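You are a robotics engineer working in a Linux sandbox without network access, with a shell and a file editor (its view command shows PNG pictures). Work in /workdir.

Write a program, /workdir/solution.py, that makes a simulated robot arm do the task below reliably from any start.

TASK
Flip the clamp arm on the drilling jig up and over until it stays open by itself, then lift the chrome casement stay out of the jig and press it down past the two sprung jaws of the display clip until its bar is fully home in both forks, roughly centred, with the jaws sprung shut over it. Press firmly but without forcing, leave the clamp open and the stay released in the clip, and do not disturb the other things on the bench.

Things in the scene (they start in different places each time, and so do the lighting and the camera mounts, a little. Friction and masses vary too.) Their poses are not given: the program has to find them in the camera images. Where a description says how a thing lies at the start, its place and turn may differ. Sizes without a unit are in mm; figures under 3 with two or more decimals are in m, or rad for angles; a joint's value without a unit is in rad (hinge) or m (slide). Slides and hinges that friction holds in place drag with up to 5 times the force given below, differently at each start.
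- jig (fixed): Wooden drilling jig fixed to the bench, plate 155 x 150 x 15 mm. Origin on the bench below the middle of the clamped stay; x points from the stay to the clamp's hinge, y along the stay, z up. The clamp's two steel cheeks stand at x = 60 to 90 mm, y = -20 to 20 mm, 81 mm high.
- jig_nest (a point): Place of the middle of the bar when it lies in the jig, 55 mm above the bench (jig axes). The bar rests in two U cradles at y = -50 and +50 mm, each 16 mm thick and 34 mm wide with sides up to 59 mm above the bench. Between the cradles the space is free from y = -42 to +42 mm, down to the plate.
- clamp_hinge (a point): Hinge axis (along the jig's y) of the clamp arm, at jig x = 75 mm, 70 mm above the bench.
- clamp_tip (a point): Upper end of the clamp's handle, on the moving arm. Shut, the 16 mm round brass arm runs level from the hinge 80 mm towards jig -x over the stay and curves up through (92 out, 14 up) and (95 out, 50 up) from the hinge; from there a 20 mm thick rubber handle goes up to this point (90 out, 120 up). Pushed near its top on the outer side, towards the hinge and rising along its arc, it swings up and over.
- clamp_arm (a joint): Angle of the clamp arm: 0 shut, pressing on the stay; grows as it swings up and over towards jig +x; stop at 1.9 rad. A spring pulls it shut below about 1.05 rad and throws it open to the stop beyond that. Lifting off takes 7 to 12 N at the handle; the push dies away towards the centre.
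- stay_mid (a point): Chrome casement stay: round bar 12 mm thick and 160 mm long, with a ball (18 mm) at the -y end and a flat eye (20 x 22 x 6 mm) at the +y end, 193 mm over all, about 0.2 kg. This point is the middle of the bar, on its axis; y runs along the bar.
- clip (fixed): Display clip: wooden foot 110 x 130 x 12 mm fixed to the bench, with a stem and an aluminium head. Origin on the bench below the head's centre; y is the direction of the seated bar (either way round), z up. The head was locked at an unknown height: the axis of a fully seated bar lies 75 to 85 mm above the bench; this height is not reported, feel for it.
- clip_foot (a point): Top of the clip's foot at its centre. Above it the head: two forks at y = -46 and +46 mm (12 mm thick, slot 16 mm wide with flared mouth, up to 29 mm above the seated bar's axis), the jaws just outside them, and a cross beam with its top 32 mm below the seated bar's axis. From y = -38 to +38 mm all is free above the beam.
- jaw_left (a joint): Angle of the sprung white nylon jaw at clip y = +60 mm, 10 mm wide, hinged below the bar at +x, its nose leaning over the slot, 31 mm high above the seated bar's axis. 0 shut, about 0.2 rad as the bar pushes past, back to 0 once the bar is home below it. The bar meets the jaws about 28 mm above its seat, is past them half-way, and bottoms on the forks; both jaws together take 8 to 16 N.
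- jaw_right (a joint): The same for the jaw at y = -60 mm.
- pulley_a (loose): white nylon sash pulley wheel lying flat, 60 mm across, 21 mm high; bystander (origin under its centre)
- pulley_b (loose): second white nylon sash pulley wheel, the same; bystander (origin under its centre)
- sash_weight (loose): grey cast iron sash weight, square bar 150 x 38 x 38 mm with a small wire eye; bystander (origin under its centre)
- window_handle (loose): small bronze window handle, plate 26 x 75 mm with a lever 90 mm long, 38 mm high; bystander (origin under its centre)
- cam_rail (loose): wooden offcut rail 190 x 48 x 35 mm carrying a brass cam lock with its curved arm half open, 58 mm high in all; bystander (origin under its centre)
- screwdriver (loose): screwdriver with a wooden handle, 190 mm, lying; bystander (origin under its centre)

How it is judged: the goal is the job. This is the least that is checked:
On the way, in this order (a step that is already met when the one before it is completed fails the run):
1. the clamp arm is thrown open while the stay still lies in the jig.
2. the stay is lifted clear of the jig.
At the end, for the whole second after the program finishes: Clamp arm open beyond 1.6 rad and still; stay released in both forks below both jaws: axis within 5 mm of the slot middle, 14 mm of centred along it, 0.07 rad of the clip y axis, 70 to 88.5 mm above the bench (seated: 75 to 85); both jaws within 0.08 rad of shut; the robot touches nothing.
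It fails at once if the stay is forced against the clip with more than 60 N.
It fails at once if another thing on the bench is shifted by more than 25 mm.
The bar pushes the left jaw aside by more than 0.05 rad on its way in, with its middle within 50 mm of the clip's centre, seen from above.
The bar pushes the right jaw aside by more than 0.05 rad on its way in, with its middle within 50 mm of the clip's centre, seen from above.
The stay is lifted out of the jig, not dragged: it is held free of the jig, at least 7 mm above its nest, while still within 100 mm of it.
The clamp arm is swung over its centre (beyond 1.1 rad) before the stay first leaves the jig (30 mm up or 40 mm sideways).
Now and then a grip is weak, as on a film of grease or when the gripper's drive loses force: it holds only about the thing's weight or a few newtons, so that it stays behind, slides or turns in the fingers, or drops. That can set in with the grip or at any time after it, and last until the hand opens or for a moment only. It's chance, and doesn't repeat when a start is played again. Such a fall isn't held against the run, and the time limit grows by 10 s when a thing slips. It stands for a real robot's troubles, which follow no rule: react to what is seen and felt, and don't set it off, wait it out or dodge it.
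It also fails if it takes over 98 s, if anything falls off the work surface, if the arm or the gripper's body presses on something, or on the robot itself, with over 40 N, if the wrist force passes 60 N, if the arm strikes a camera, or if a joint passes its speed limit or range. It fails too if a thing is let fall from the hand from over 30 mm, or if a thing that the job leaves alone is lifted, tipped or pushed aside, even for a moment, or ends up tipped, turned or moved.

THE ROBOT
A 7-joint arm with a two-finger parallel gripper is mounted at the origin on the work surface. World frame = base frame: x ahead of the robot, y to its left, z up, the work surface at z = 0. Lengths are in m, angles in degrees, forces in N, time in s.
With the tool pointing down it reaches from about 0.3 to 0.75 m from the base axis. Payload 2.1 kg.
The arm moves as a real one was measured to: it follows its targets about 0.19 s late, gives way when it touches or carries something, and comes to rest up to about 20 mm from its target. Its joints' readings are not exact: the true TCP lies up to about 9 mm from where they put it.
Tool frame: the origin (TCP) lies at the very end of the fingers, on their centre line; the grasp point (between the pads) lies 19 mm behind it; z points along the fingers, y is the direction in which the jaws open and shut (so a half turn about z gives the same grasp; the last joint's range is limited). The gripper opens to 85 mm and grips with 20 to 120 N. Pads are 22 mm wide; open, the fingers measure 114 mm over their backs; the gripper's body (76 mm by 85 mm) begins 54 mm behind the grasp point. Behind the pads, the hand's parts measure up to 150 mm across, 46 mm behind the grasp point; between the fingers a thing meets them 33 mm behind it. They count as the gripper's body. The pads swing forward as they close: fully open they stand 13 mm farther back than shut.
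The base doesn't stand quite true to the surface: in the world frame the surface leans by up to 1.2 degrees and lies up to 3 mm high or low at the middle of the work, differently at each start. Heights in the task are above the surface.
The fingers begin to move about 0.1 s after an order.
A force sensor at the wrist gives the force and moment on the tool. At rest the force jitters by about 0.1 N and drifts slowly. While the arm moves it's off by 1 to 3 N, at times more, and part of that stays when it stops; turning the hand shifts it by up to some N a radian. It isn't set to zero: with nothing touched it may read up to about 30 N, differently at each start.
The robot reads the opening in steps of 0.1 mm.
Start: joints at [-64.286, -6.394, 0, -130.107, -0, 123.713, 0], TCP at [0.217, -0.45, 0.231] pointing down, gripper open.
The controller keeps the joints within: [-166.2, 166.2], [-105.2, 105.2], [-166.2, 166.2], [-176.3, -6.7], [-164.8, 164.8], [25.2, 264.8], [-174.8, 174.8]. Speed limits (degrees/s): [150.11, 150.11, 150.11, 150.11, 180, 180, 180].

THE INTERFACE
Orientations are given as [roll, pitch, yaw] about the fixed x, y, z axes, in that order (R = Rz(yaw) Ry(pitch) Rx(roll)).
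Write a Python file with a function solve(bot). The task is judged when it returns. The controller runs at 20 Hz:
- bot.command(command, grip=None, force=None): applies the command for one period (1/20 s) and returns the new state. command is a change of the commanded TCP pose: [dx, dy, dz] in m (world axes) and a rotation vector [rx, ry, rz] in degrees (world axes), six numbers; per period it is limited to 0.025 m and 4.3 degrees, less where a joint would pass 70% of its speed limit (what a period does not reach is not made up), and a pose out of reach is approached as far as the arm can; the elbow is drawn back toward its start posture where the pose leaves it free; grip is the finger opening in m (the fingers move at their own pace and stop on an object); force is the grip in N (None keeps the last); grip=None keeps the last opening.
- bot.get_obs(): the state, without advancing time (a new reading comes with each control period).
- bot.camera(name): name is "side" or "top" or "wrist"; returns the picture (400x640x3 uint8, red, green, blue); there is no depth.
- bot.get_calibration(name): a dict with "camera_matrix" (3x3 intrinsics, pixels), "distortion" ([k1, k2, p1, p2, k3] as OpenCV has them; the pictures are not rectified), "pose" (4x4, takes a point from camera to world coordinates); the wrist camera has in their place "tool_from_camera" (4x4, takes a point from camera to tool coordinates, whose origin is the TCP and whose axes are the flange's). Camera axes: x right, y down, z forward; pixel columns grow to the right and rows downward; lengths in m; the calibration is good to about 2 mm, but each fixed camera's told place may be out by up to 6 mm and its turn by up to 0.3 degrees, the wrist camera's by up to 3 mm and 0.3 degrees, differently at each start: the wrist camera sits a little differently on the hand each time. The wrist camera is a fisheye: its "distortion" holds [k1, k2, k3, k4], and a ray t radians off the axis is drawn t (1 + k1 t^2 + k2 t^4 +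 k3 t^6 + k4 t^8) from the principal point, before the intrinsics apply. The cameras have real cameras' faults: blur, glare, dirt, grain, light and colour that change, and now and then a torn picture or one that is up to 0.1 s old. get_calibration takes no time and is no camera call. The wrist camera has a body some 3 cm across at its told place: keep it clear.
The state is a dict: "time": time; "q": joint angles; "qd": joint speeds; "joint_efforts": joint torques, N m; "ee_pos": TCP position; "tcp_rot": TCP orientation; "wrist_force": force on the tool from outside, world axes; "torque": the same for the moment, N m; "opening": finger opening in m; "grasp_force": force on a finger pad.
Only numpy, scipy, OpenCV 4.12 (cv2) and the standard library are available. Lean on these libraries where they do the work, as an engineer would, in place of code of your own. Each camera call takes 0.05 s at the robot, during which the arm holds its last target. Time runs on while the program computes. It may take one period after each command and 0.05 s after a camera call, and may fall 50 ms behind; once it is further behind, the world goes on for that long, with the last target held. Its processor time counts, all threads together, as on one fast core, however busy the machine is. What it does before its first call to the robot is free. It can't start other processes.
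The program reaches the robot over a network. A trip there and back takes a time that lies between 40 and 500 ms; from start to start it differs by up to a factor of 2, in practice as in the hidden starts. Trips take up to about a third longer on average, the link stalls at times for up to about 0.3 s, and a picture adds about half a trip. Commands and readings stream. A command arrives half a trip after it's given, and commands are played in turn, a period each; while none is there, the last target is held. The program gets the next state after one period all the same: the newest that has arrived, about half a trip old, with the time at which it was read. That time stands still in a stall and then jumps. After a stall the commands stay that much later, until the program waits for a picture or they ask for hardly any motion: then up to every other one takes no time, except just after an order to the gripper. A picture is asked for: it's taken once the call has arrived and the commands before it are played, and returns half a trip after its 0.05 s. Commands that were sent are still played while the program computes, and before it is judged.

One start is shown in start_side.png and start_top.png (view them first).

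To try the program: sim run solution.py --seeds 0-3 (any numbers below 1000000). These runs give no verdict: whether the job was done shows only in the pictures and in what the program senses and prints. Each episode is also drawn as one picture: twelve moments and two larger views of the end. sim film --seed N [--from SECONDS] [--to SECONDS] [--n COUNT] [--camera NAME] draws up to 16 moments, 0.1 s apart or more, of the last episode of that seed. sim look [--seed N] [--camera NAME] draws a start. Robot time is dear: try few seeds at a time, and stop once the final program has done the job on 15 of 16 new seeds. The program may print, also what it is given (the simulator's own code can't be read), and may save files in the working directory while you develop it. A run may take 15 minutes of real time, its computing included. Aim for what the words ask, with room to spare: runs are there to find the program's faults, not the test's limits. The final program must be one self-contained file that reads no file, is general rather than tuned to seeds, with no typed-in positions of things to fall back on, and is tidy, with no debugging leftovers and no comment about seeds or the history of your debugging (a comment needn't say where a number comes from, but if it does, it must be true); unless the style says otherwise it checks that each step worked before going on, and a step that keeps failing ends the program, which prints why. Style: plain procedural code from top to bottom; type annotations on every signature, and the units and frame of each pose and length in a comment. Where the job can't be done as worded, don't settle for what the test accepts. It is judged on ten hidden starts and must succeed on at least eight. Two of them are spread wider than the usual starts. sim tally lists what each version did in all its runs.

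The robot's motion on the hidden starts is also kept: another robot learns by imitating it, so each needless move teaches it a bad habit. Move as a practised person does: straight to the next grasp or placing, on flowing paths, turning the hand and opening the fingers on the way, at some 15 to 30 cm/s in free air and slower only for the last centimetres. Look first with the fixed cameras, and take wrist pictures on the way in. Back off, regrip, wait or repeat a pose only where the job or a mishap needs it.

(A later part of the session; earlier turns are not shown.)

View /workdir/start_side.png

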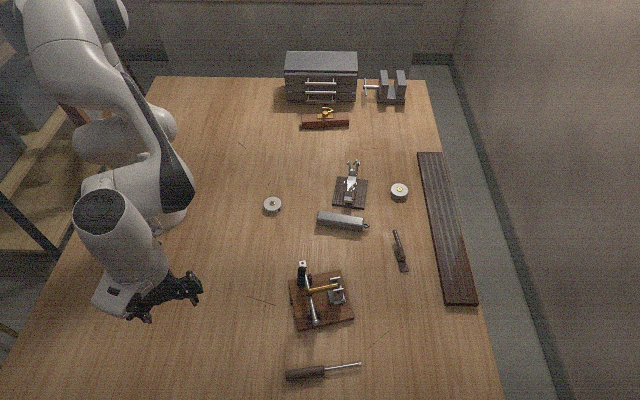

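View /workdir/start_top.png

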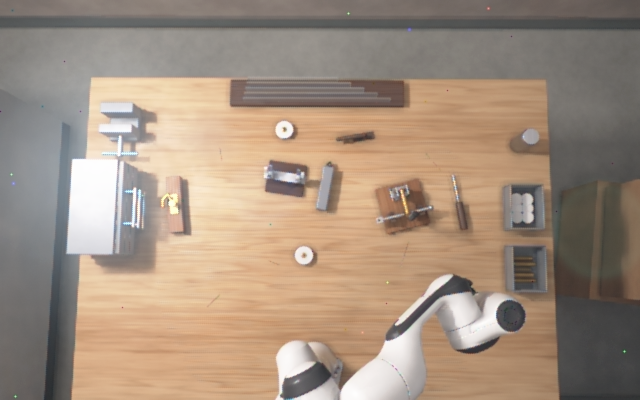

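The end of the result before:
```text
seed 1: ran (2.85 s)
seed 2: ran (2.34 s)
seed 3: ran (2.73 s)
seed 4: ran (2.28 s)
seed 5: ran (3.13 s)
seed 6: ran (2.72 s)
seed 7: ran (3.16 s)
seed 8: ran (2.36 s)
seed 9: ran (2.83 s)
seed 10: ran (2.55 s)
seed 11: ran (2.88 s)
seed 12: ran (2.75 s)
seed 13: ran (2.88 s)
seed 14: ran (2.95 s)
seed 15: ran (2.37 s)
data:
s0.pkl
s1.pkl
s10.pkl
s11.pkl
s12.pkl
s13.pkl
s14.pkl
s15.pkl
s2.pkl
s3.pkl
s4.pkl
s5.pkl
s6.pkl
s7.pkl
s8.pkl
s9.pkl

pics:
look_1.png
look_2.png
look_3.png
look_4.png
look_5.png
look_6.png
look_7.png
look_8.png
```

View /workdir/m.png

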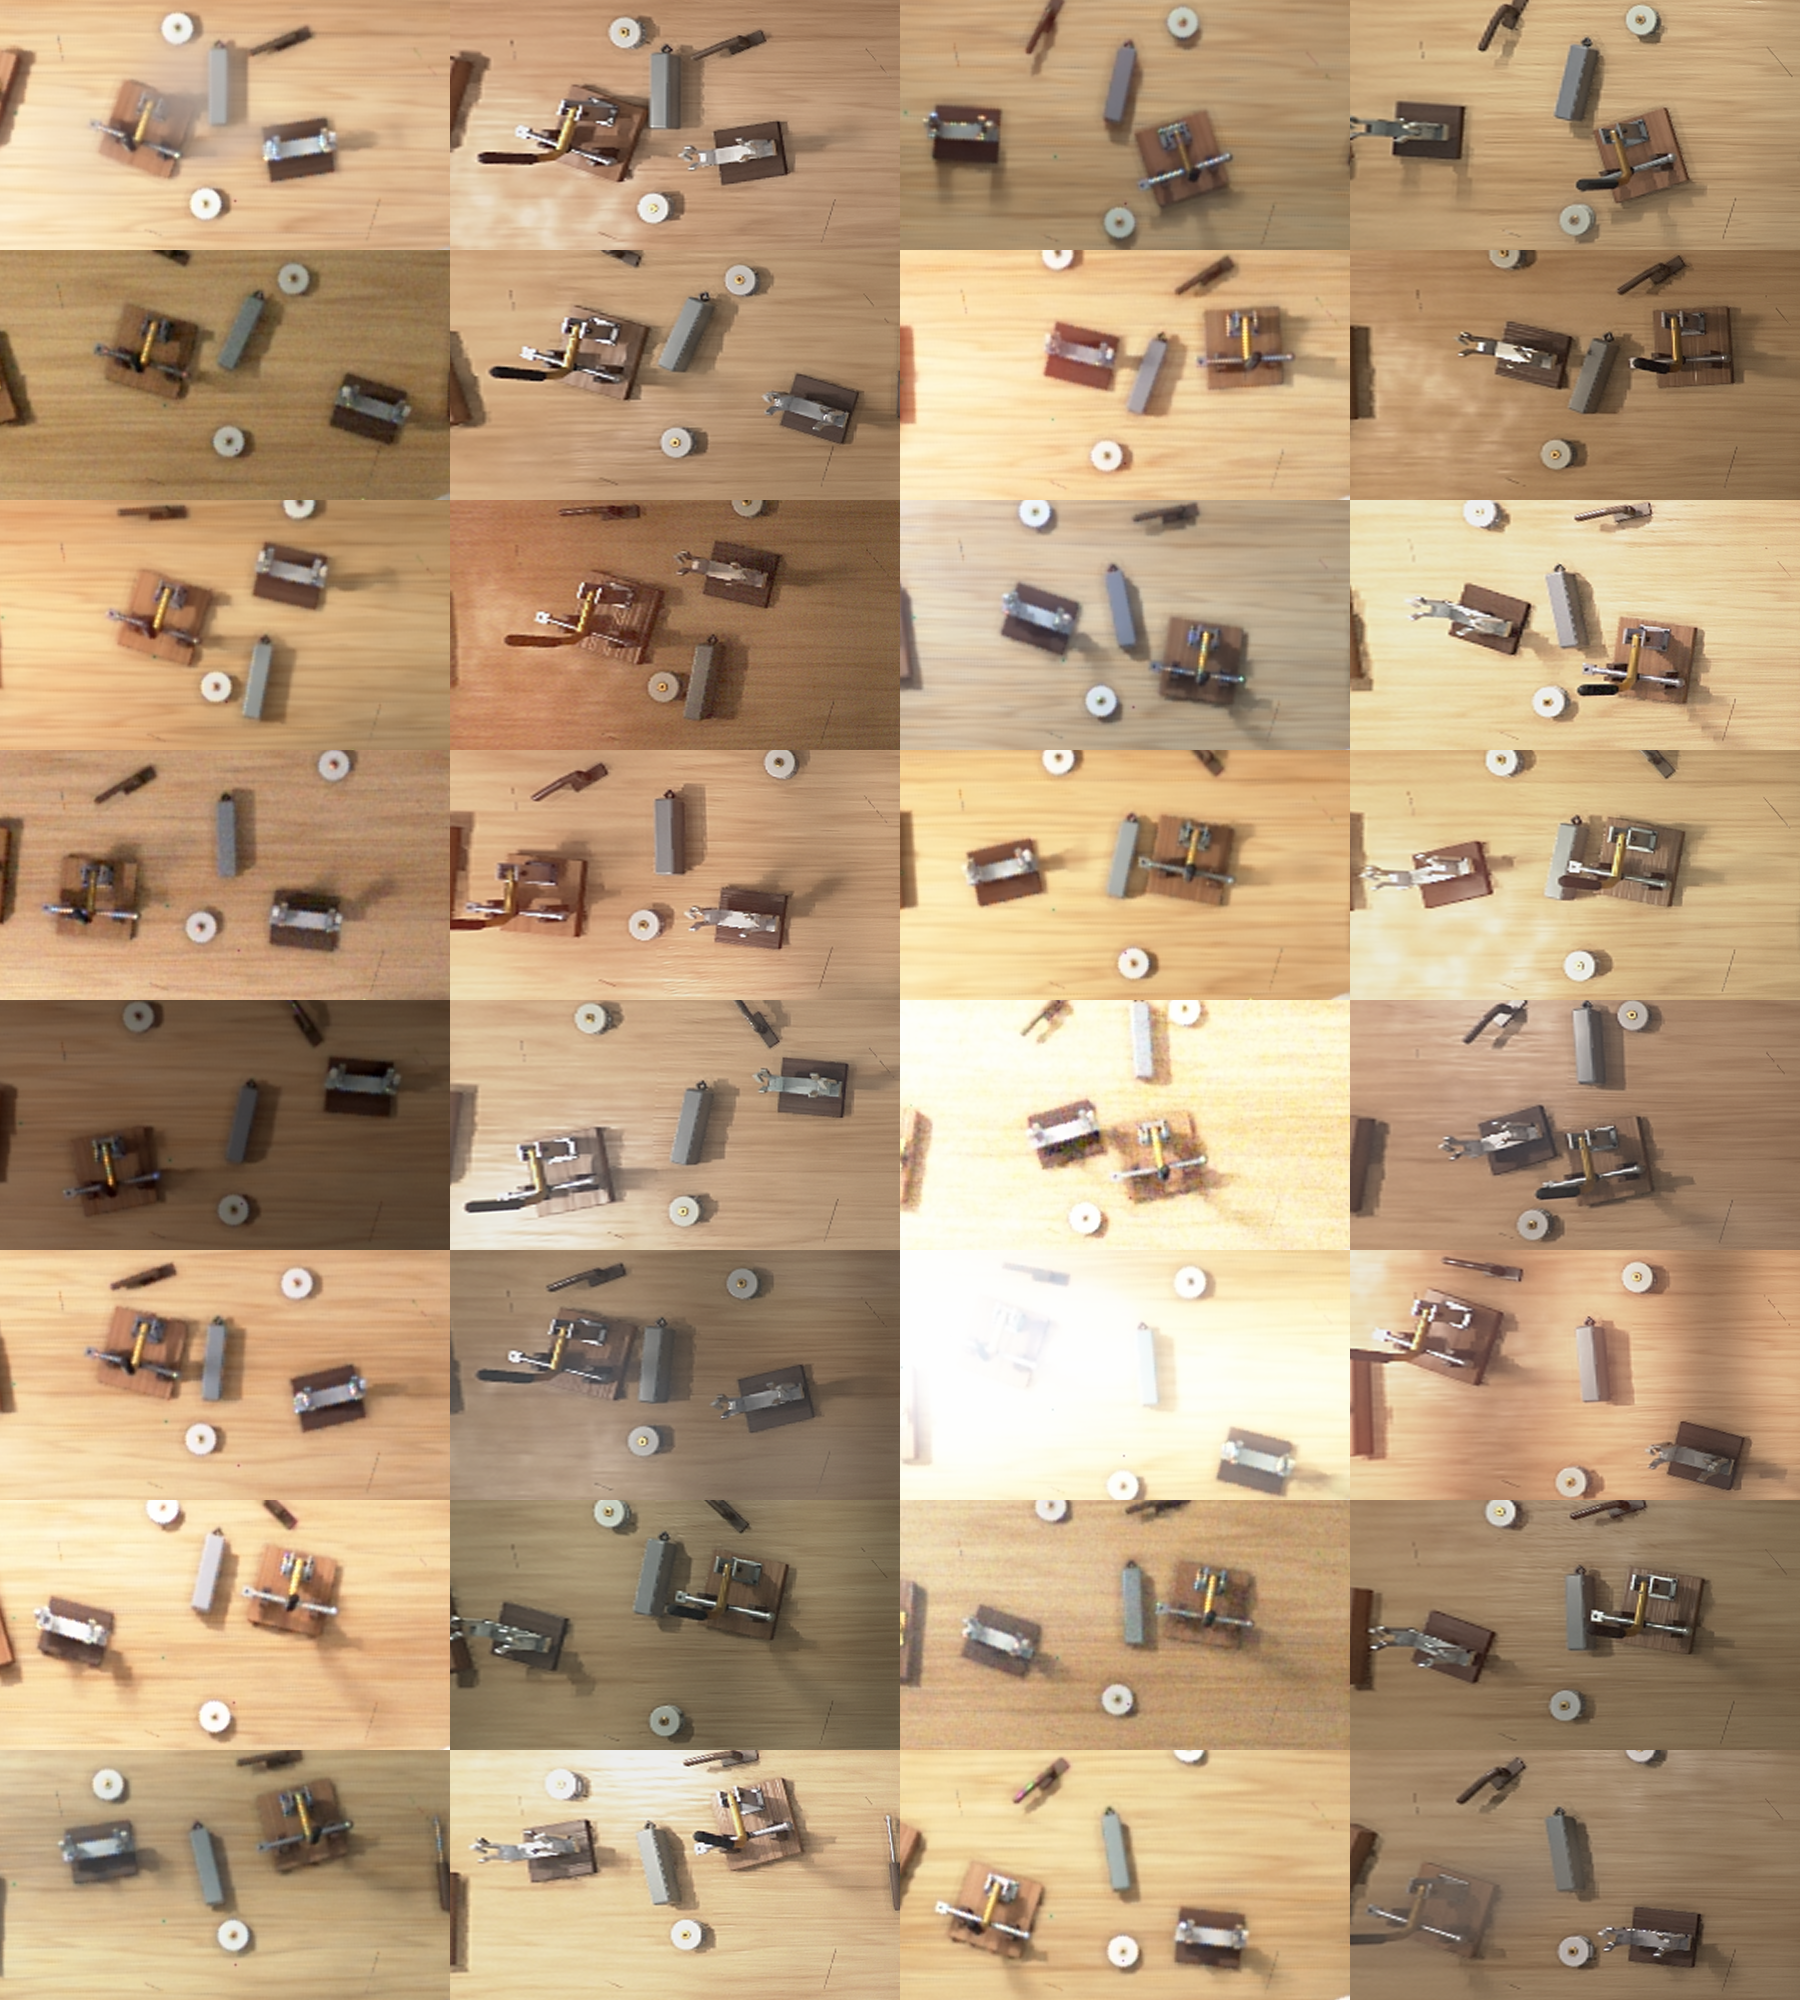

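```bash
cd /workdir; cat > ex1.py <<'E'
import numpy as np, pickle
from scipy.spatial.transform import Rotation as R
def solve(bot):
    o=bot.get_obs(); p=o['ee_pos'].copy(); r=R.from_euler('xyz',o['tcp_rot'],degrees=True)
    log=[];pics=[]
    def step(pn,rn,g=None):
        nonlocal p,r,o
        o=bot.command(np.r_[pn-p,(rn*r.inv()).as_rotvec(degrees=True)],grip=g);p=pn;r=rn
        log.append((p.copy(),r.as_euler('xyz',degrees=True),o))
    def go(pt,yaw,T,g=None,wait=25):
        p0=p.copy();r0=r;d=(R.from_euler('xyz',[180,0,yaw],degrees=True)*r0.inv()).as_rotvec();n=int(T*20)
        for i in range(1,n+1):
            s=i/n;s=s*s*(3-2*s);step(p0+s*(np.array(pt)-p0),R.from_rotvec(d*s)*r0,g)
        for i in range(wait):step(p,r)
        im=bot.camera('wrist');step(p,r);pics.append((im,o))
        print(np.round((o['ee_pos']-p)*1e3,1),np.round((R.from_euler('xyz',o['tcp_rot'],degrees=True)*r.inv()).as_rotvec(degrees=True),2),o['wrist_force'].round(1),o['opening'],o['q'].round())
    go([.5,-.146,.26],-82,2)
    go([.5,-.146,.15],-82,1,g=.04)
    go([.5,-.2,.13],-82,1,g=.012)
    go([.44,-.146,.13],-10,1.5,g=0)
    go([.44,0,.27],-108,1.5,g=0)
    go([.47,.17,.26],-108,1.5,g=0)
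    go([.45,.19,.18],-108,1,g=0)
    go([.43,.14,.15],-60,1,g=0.085)
    pickle.dump(dict(log=log,pics=pics,cal=bot.get_calibration('wrist')),open('/workdir/data/ex1.pkl','wb'))
E
sim run ex1.py --seeds 0; python3 -c "
import pickle,cv2,numpy as np
d=pickle.load(open('data/ex1.pkl','rb'));im=[cv2.resize(p[0][...,::-1],None,fx=1.5,fy=1.5,interpolation=cv2.INTER_CUBIC) for p in d['pics']]
cv2.imwrite('m.png',np.vstack([np.hstack(im[i:i+2]) for i in range(0,4,2)]));cv2.imwrite('m2.png',np.vstack([np.hstack(im[i:i+2]) for i in range(4,8,2)]))
np.set_printoptions(precision=1,suppress=True,linewidth=200)
for k,(p,r,o) in enumerate(d['log'][:115]):
  if k%2==0:print(k,round(o['time'],2),p*1e3,o['ee_pos']*1e3,o['tcp_rot'],o['wrist_force'],o['opening'])
"
```

View /workdir/m.png

View /workdir/m2.png

```text
seed 0: ran (26.2 s)
  peaks (forces smoothed over 0.04 s; joint_speed as a share of its limit): {'wrist_N': 11.23, 'joint_speed': 0.55}
  printed:
    [ 0.3  0.1 -3.1] [-0.05 -0.94  0.93] [  3.6   6.4 -11. ] 0.08537600000000001 [ -31.   -5.   14. -125.    2.  121.   63.]
    [-1.2  0.1 -2.3] [0.51 0.96 0.87] [  3.5   6.6 -10.9] 0.04002 [ -23.    4.    7. -130.   -0.  134.   65.]
    [-5.4  3.9 -0.5] [ 0.15  0.75 -0.85] [  3.4   6.4 -10.6] 0.011948 [ -23.    8.    2. -129.   -1.  136.   62.]
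    [ 2.  -2.4 -3.1] [-0.06  1.14 -0.59] [  2.8   6.4 -11. ] 0.0 [ -21.   -1.    3. -142.   -1.  139.   -7.]
    [ 3.3 -0.6 -2.3] [ 0.05 -0.48  5.11] [  3.7   6.3 -10.8] 0.0 [ -11.  -19.   10. -137.    4.  119.  100.]
    [-4.6 -2.4 -2.3] [0.02 0.74 5.08] [  3.6   6.2 -10.8] 0.0 [   9.   -9.   10. -128.    2.  119.  121.]
    [-1.7 -1.3 -0.3] [-0.19  1.56  5.03] [  3.9   6.5 -10.7] 0.0 [  17.   -4.    6. -135.    1.  130.  125.]
    [ 1.2 -0.1 -2.1] [-0.49  1.25  3.19] [  3.    6.5 -10.1] 0.085028 [  18.   -6.   -0. -143.   -0.  136.   75.]
seed 0 drawn, picture: /workdir/pics/film_17_0.png
1 run
0 0.0 [ 217.3 -449.6  228.2] [ 216.8 -450.1  228.2] [180.    0.4 -64.3] [  3.4   6.4 -10.7] 0.08537600000000001
2 0.01 [ 221.3 -445.3  228.7] [ 216.8 -450.1  228.2] [-180.     0.3  -64.3] [  3.2   6.4 -10.7] 0.08537600000000001
4 0.13 [ 228.9 -437.1  229.6] [ 216.8 -450.1  228.2] [-180.     0.4  -64.3] [  3.3   6.4 -10.7] 0.08537600000000001
6 0.23 [ 239.8 -425.5  230.8] [ 216.8 -450.2  228.2] [180.    0.3 -64.3] [  3.5   6.5 -10.8] 0.08537600000000001
8 0.32 [ 253.3 -410.9  232.3] [ 216.8 -450.1  228.2] [180.    0.4 -64.3] [  3.2   6.3 -10.7] 0.08537600000000001
10 0.41 [ 269.3 -393.8  234.1] [ 217.7 -449.7  228.2] [180.    0.3 -64.2] [  2.5   6.1 -10.6] 0.08537600000000001
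12 0.5 [ 287.1 -374.6  236.1] [ 221.6 -447.7  228. ] [179.9   0.4 -64.1] [  2.5   5.9 -10.6] 0.08537600000000001
14 0.63 [ 306.4 -353.9  238.3] [ 234.2 -439.3  227.1] [179.8   0.5 -64.7] [  2.4   6.3 -11.2] 0.08537600000000001
16 0.71 [ 326.8 -332.   240.5] [ 244.5 -431.3  226.9] [179.7   0.5 -65.1] [  2.    5.5 -10.7] 0.08537600000000001
18 0.83 [ 347.8 -309.5  242.9] [ 265.7 -412.8  227.9] [179.6   0.5 -66.1] [  2.2   5.6 -10.8] 0.08537600000000001
20 0.93 [ 369.  -286.7  245.3] [ 285.1 -394.3  230. ] [179.6   0.3 -67.1] [  3.    5.8 -11.8] 0.08537600000000001
22 1.0 [ 390.  -264.1  247.6] [ 298.7 -380.7  231.7] [179.6   0.1 -67.9] [  3.3   6.4 -11.4] 0.08537600000000001
24 1.09 [ 410.4 -242.2  249.9] [ 317.8 -360.7  234.4] [179.7  -0.2 -68.9] [  3.2   6.3 -10.8] 0.08537600000000001
26 1.23 [ 429.7 -221.5  252.1] [ 347.4 -327.5  238.5] [179.7  -0.4 -70.7] [  3.4   6.7 -11. ] 0.08537600000000001
28 1.33 [ 447.5 -202.4  254.1] [ 368.1 -303.3  241. ] [179.8  -0.6 -72. ] [  2.7   6.6 -10.9] 0.08537600000000001
30 1.42 [ 463.4 -185.3  255.9] [ 384.3 -282.9  242. ] [179.8  -0.8 -73.1] [  3.2   6.6 -11.6] 0.08537600000000001
32 1.5 [ 477.  -170.7  257.4] [ 399.5 -262.7  242.7] [179.8  -0.9 -74.2] [  3.8   7.5 -11.2] 0.08537600000000001
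34 1.62 [ 487.8 -159.1  258.6] [ 420.6 -234.1  246.2] [179.9  -1.3 -75.7] [  3.6   7.5 -10.2] 0.08537600000000001
36 1.7 [ 495.5 -150.9  259.5] [ 432.8 -218.1  249.2] [180.   -1.5 -76.6] [  3.5   6.9 -10.9] 0.08537600000000001
38 1.8 [ 499.5 -146.6  259.9] [ 448.9 -198.5  253. ] [-179.7   -1.6  -77.8] [  3.2   7.2 -10.9] 0.08537600000000001
40 1.9 [ 500. -146.  260.] [ 463.7 -181.1  255.6] [-179.4   -1.5  -78.8] [  4.    6.8 -10.6] 0.08537600000000001
42 2.02 [ 500. -146.  260.] [ 479.7 -163.2  257.2] [-179.1   -1.   -79.9] [  4.2   7.2 -11.1] 0.08537600000000001
44 2.14 [ 500. -146.  260.] [ 490.7 -151.8  257.5] [-179.    -0.7  -80.5] [  3.7   7.6 -10.7] 0.08537600000000001
46 2.23 [ 500. -146.  260.] [ 495.9 -147.2  257.3] [-179.    -0.5  -80.8] [  3.4   6.8 -10.7] 0.08537600000000001
48 2.3 [ 500. -146.  260.] [ 498.8 -145.   256.8] [-179.    -0.4  -80.9] [  3.7   7.3 -10.6] 0.08537600000000001
50 2.43 [ 500. -146.  260.] [ 500.6 -144.5  256.3] [-179.1   -0.3  -81. ] [  3.5   6.6 -11.2] 0.08537600000000001
52 2.52 [ 500. -146.  260.] [ 500.6 -145.4  256.2] [-179.1   -0.2  -81. ] [  3.4   6.3 -11.1] 0.08537600000000001
54 2.63 [ 500. -146.  260.] [ 500.3 -146.3  256.4] [-179.1   -0.2  -81.1] [  3.5   6.4 -10.9] 0.08537600000000001
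56 2.7 [ 500. -146.  260.] [ 500.2 -146.5  256.5] [-179.1   -0.2  -81.1] [  3.6   6.5 -11. ] 0.08537600000000001
58 2.82 [ 500. -146.  260.] [ 500.2 -146.4  256.7] [-179.1   -0.2  -81.1] [  3.6   6.4 -11. ] 0.08537600000000001
60 2.9 [ 500. -146.  260.] [ 500.3 -146.1  256.8] [-179.1   -0.2  -81.1] [  3.7   6.4 -10.9] 0.08537600000000001
62 3.02 [ 500. -146.  260.] [ 500.3 -146.   257. ] [-179.1   -0.2  -81.1] [  3.6   6.5 -10.8] 0.08537600000000001
64 3.12 [ 500. -146.  260.] [ 500.3 -146.   257. ] [-179.1   -0.2  -81.1] [  3.7   6.6 -11. ] 0.08537600000000001
66 3.7 [ 500.  -146.   259.2] [ 500.3 -145.9  256.9] [-179.1   -0.2  -81.1] [  3.5   6.5 -10.9] 0.08537600000000001
68 3.76 [ 500.  -146.   253.3] [ 500.3 -145.9  256.9] [-179.1   -0.2  -81.1] [  3.5   6.5 -11. ] 0.08537600000000001
70 3.9 [ 500.  -146.   242.8] [ 500.3 -145.9  256.9] [-179.1   -0.2  -81.1] [  3.6   6.4 -11. ] 0.08537600000000001
72 4.0 [ 500. -146.  229.] [ 500.3 -145.9  256.9] [-179.1   -0.2  -81.1] [  3.5   6.6 -11. ] 0.083984
74 4.08 [ 500.  -146.   213.2] [ 500.2 -146.   256.6] [-179.1   -0.2  -81.1] [  3.5   6.5 -10.7] 0.074356
76 4.19 [ 500.  -146.   196.8] [ 499.9 -145.9  254.7] [-179.3   -0.1  -81.1] [  3.6   6.3 -10.5] 0.057768
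78 4.31 [ 500. -146.  181.] [ 499.2 -145.6  250. ] [-179.8    0.2  -81.1] [  3.6   6.5 -10.8] 0.040832
80 4.38 [ 500.  -146.   167.2] [ 498.7 -145.5  244.7] [179.9   0.3 -81.1] [  2.8   6.8 -10.2] 0.04002
82 4.49 [ 500.  -146.   156.7] [ 499.3 -145.8  232.2] [179.8   0.4 -81.1] [  3.7   6.8 -10.3] 0.04002
84 4.58 [ 500.  -146.   150.8] [ 499.6 -146.   217.6] [179.8   0.4 -81.1] [  3.7   6.3 -10.7] 0.04002
86 4.7 [ 500. -146.  150.] [ 499.4 -146.   196.9] [179.7   0.5 -81.2] [  3.2   5.9 -10.7] 0.04002
88 4.76 [ 500. -146.  150.] [ 499.2 -145.9  186.8] [179.6   0.5 -81.2] [  3.3   6.1 -11.1] 0.04002
90 4.9 [ 500. -146.  150.] [ 498.8 -145.6  165.6] [179.5   0.6 -81.2] [  3.7   6.2 -11.2] 0.04002
92 4.99 [ 500. -146.  150.] [ 498.6 -145.5  155.7] [179.4   0.7 -81.2] [  3.9   6.4 -11.4] 0.04002
94 5.11 [ 500. -146.  150.] [ 498.6 -145.3  149.1] [179.2   0.9 -81.2] [  3.2   6.4 -11.5] 0.04002
96 5.2 [ 500. -146.  150.] [ 498.7 -145.4  147.9] [179.2   0.9 -81.2] [  3.2   6.3 -11.1] 0.04002
98 5.29 [ 500. -146.  150.] [ 498.9 -145.4  147.9] [179.2   0.8 -81.2] [  3.4   6.3 -10.4] 0.04002
100 5.4 [ 500. -146.  150.] [ 499.  -145.4  147.9] [179.2   0.8 -81.1] [  3.3   6.6 -11. ] 0.04002
102 5.47 [ 500. -146.  150.] [ 499.  -145.4  147.9] [179.2   0.8 -81.1] [  3.3   6.4 -10.7] 0.04002
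104 5.6 [ 500. -146.  150.] [ 498.9 -145.5  147.9] [179.2   0.8 -81.1] [  3.3   6.3 -10.8] 0.04002
106 5.7 [ 500. -146.  150.] [ 498.9 -145.5  147.8] [179.2   0.8 -81.1] [  3.3   6.5 -10.8] 0.04002
108 5.79 [ 500. -146.  150.] [ 498.9 -145.6  147.8] [179.2   0.7 -81.1] [  3.5   6.3 -10.6] 0.04002
110 5.9 [ 500. -146.  150.] [ 498.9 -145.7  147.8] [179.2   0.7 -81.1] [  3.5   6.4 -10.7] 0.04002
112 6.46 [ 500.  -146.4  149.9] [ 498.8 -145.8  147.7] [179.1   0.6 -81.1] [  3.5   6.5 -10.9] 0.04002
114 6.54 [ 500.  -149.3  148.8] [ 498.8 -145.9  147.7] [179.1   0.6 -81.1] [  3.5   6.6 -10.8] 0.04002
```

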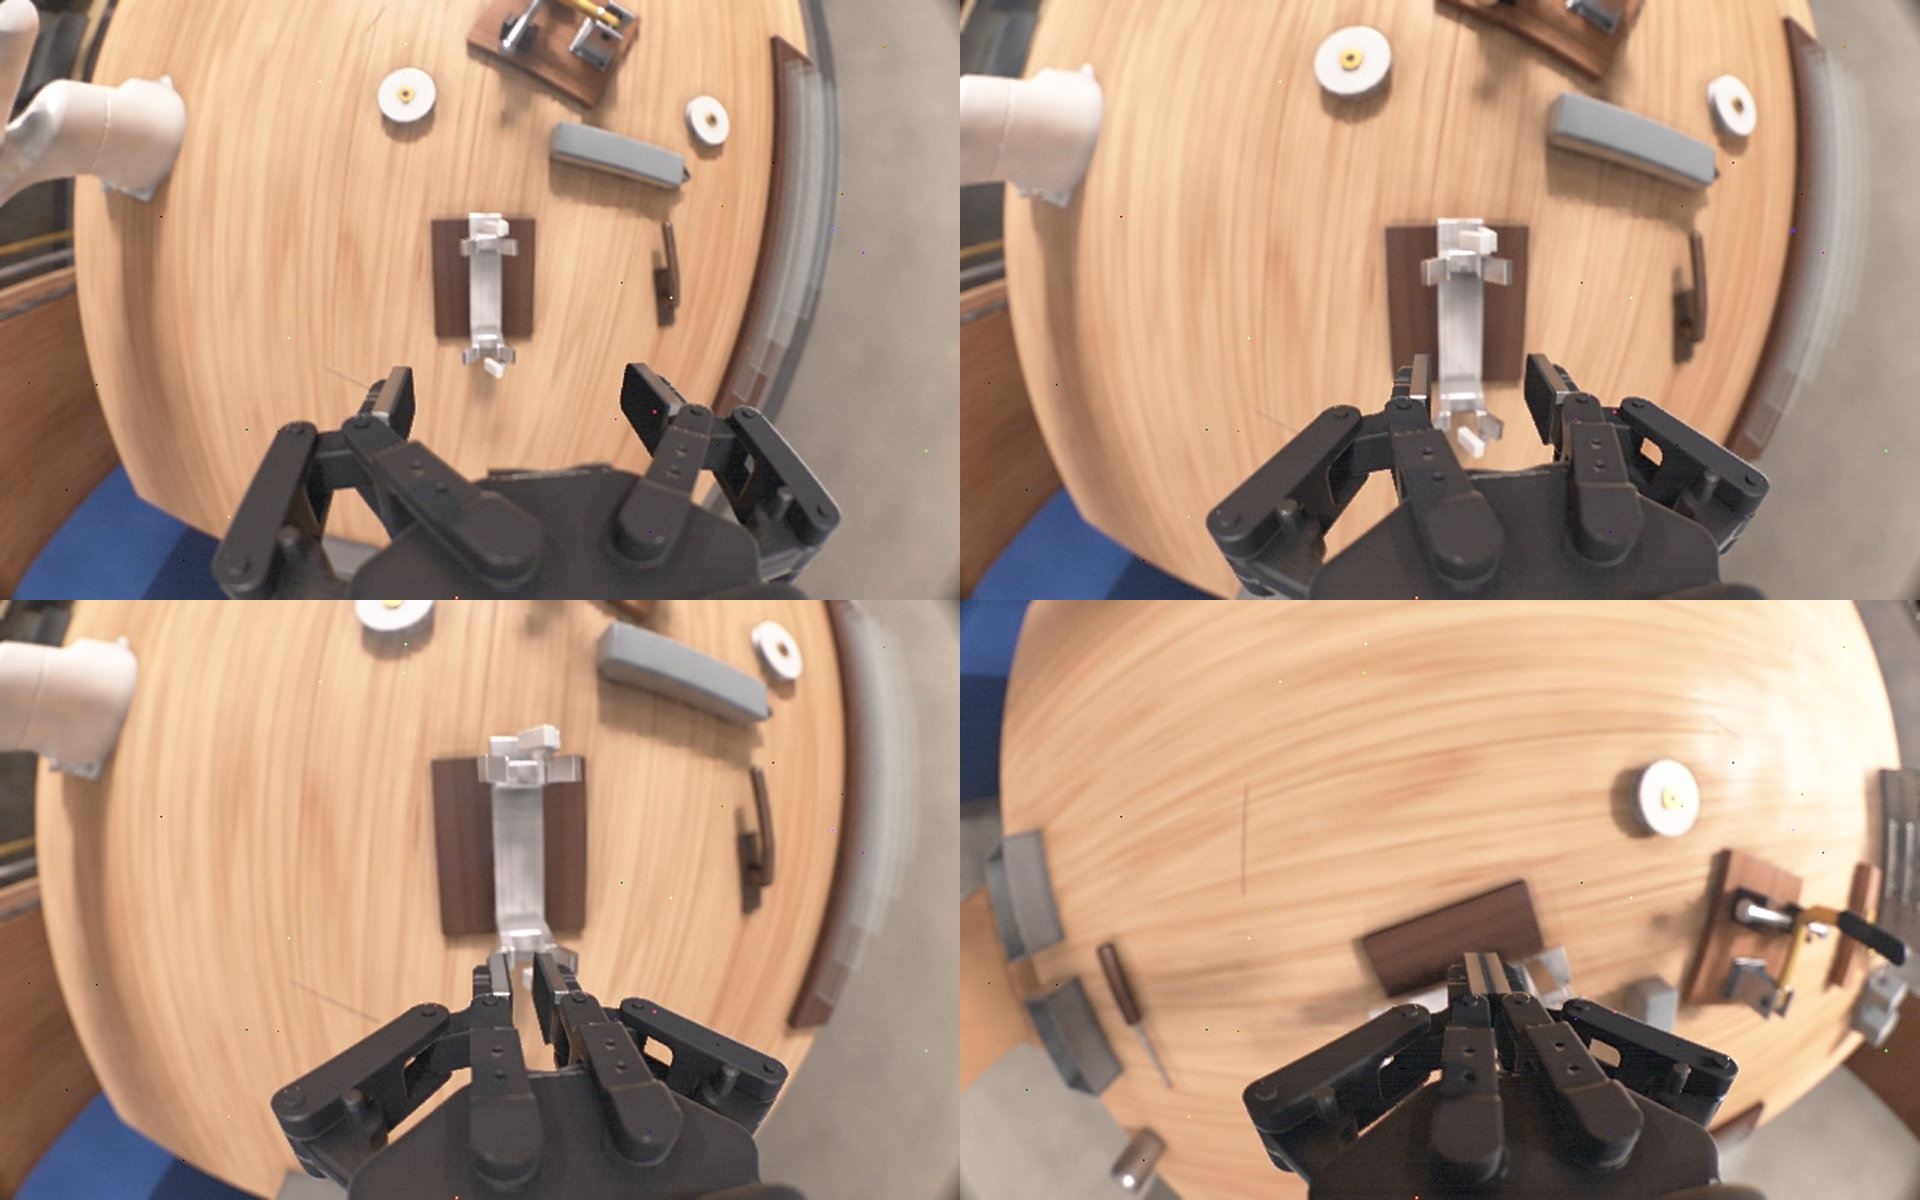

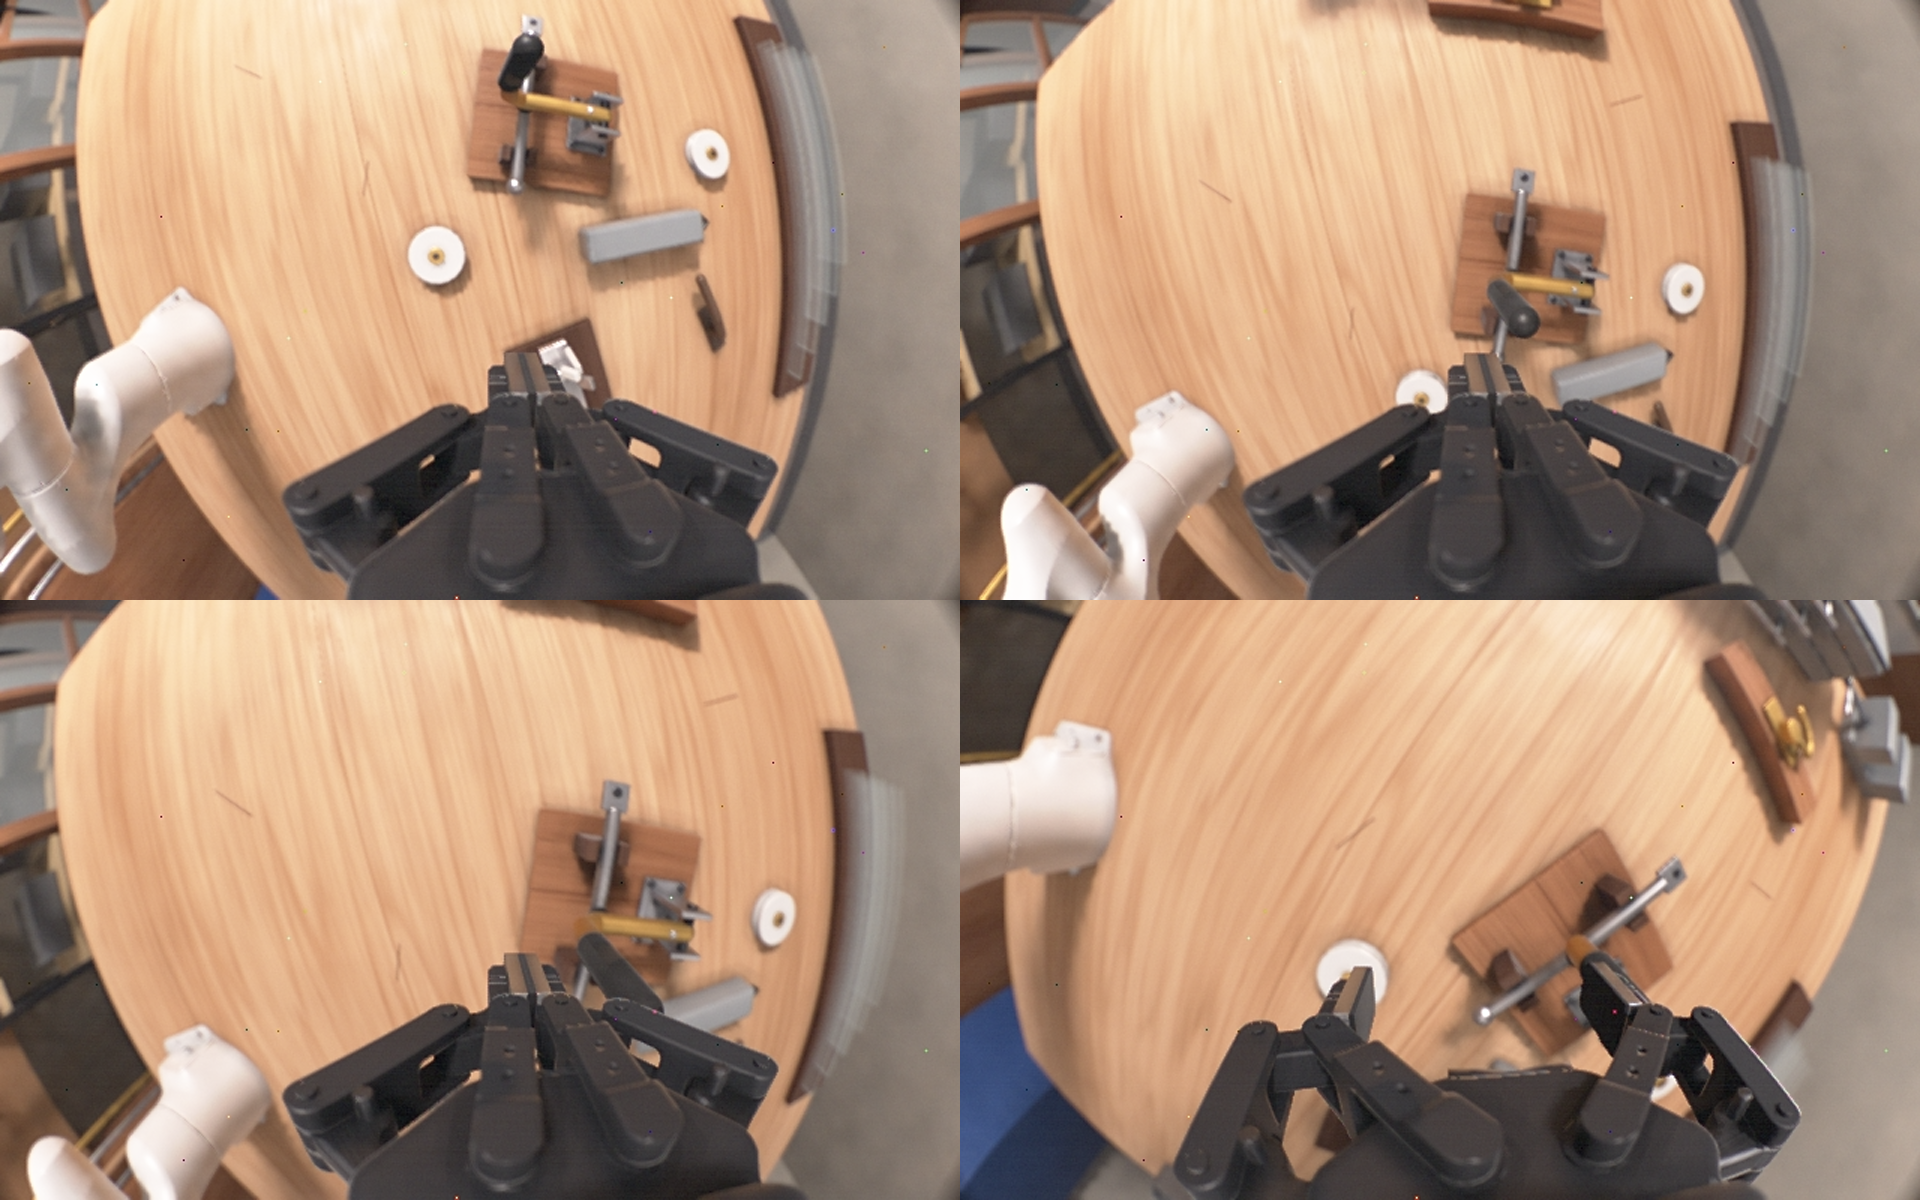

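```bash
cd /workdir; cat > meas.py <<'E'
import pickle,cv2,numpy as np
from scipy.spatial.transform import Rotation as R
d=pickle.load(open('data/ex1.pkl','rb'));c=d['cal']
def proj(o,P):
    T=np.eye(4);T[:3,:3]=R.from_euler('xyz',o['tcp_rot'],degrees=True).as_matrix();T[:3,3]=o['ee_pos'];T=np.linalg.inv(T@c['tool_from_camera'])
    p=P@T[:3,:3].T+T[:3,3];r=np.hypot(p[...,0],p[...,1]);t=np.arctan2(r,p[...,2]);k=c['distortion'];td=t*(1+k[0]*t**2+k[1]*t**4+k[2]*t**6+k[3]*t**8)
    K=c['camera_matrix'];return np.stack([K[0,0]*td*p[...,0]/r+K[0,2],K[1,1]*td*p[...,1]/r+K[1,2]],-1)
def o(i,x,y,yaw,z):
    X,Y=np.meshgrid(np.arange(-.12,.12,.0004),np.arange(.12,-.12,-.0004));a=np.radians(yaw)
    P=np.stack([x+X*np.cos(a)-Y*np.sin(a),y+X*np.sin(a)+Y*np.cos(a),0*X+z],-1)
    uv=proj(d['pics'][i][1],P).astype(np.float32);im=cv2.remap(d['pics'][i][0],uv[...,0],uv[...,1],cv2.INTER_CUBIC)[...,::-1].copy()
    for k in range(0,600,50):
        cv2.line(im,(k,0),(k,10),(255,0,0));cv2.line(im,(0,k),(10,k),(255,0,0))
    return im
cv2.imwrite('m.png',np.vstack([np.hstack([o(2,.5,-.146,8,z) for z in(.012,.048,.109)]),np.hstack([o(1,.5,-.146,8,z) for z in(.012,.048,.109)]),np.hstack([o(4,.525,.18,-19,.015),o(5,.525,.18,-19,.015),o(5,.525,.18,-19,.055)])]))
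E
python3 meas.py
```

View /workdir/m.png

View /workdir/pics/film_17_0.png

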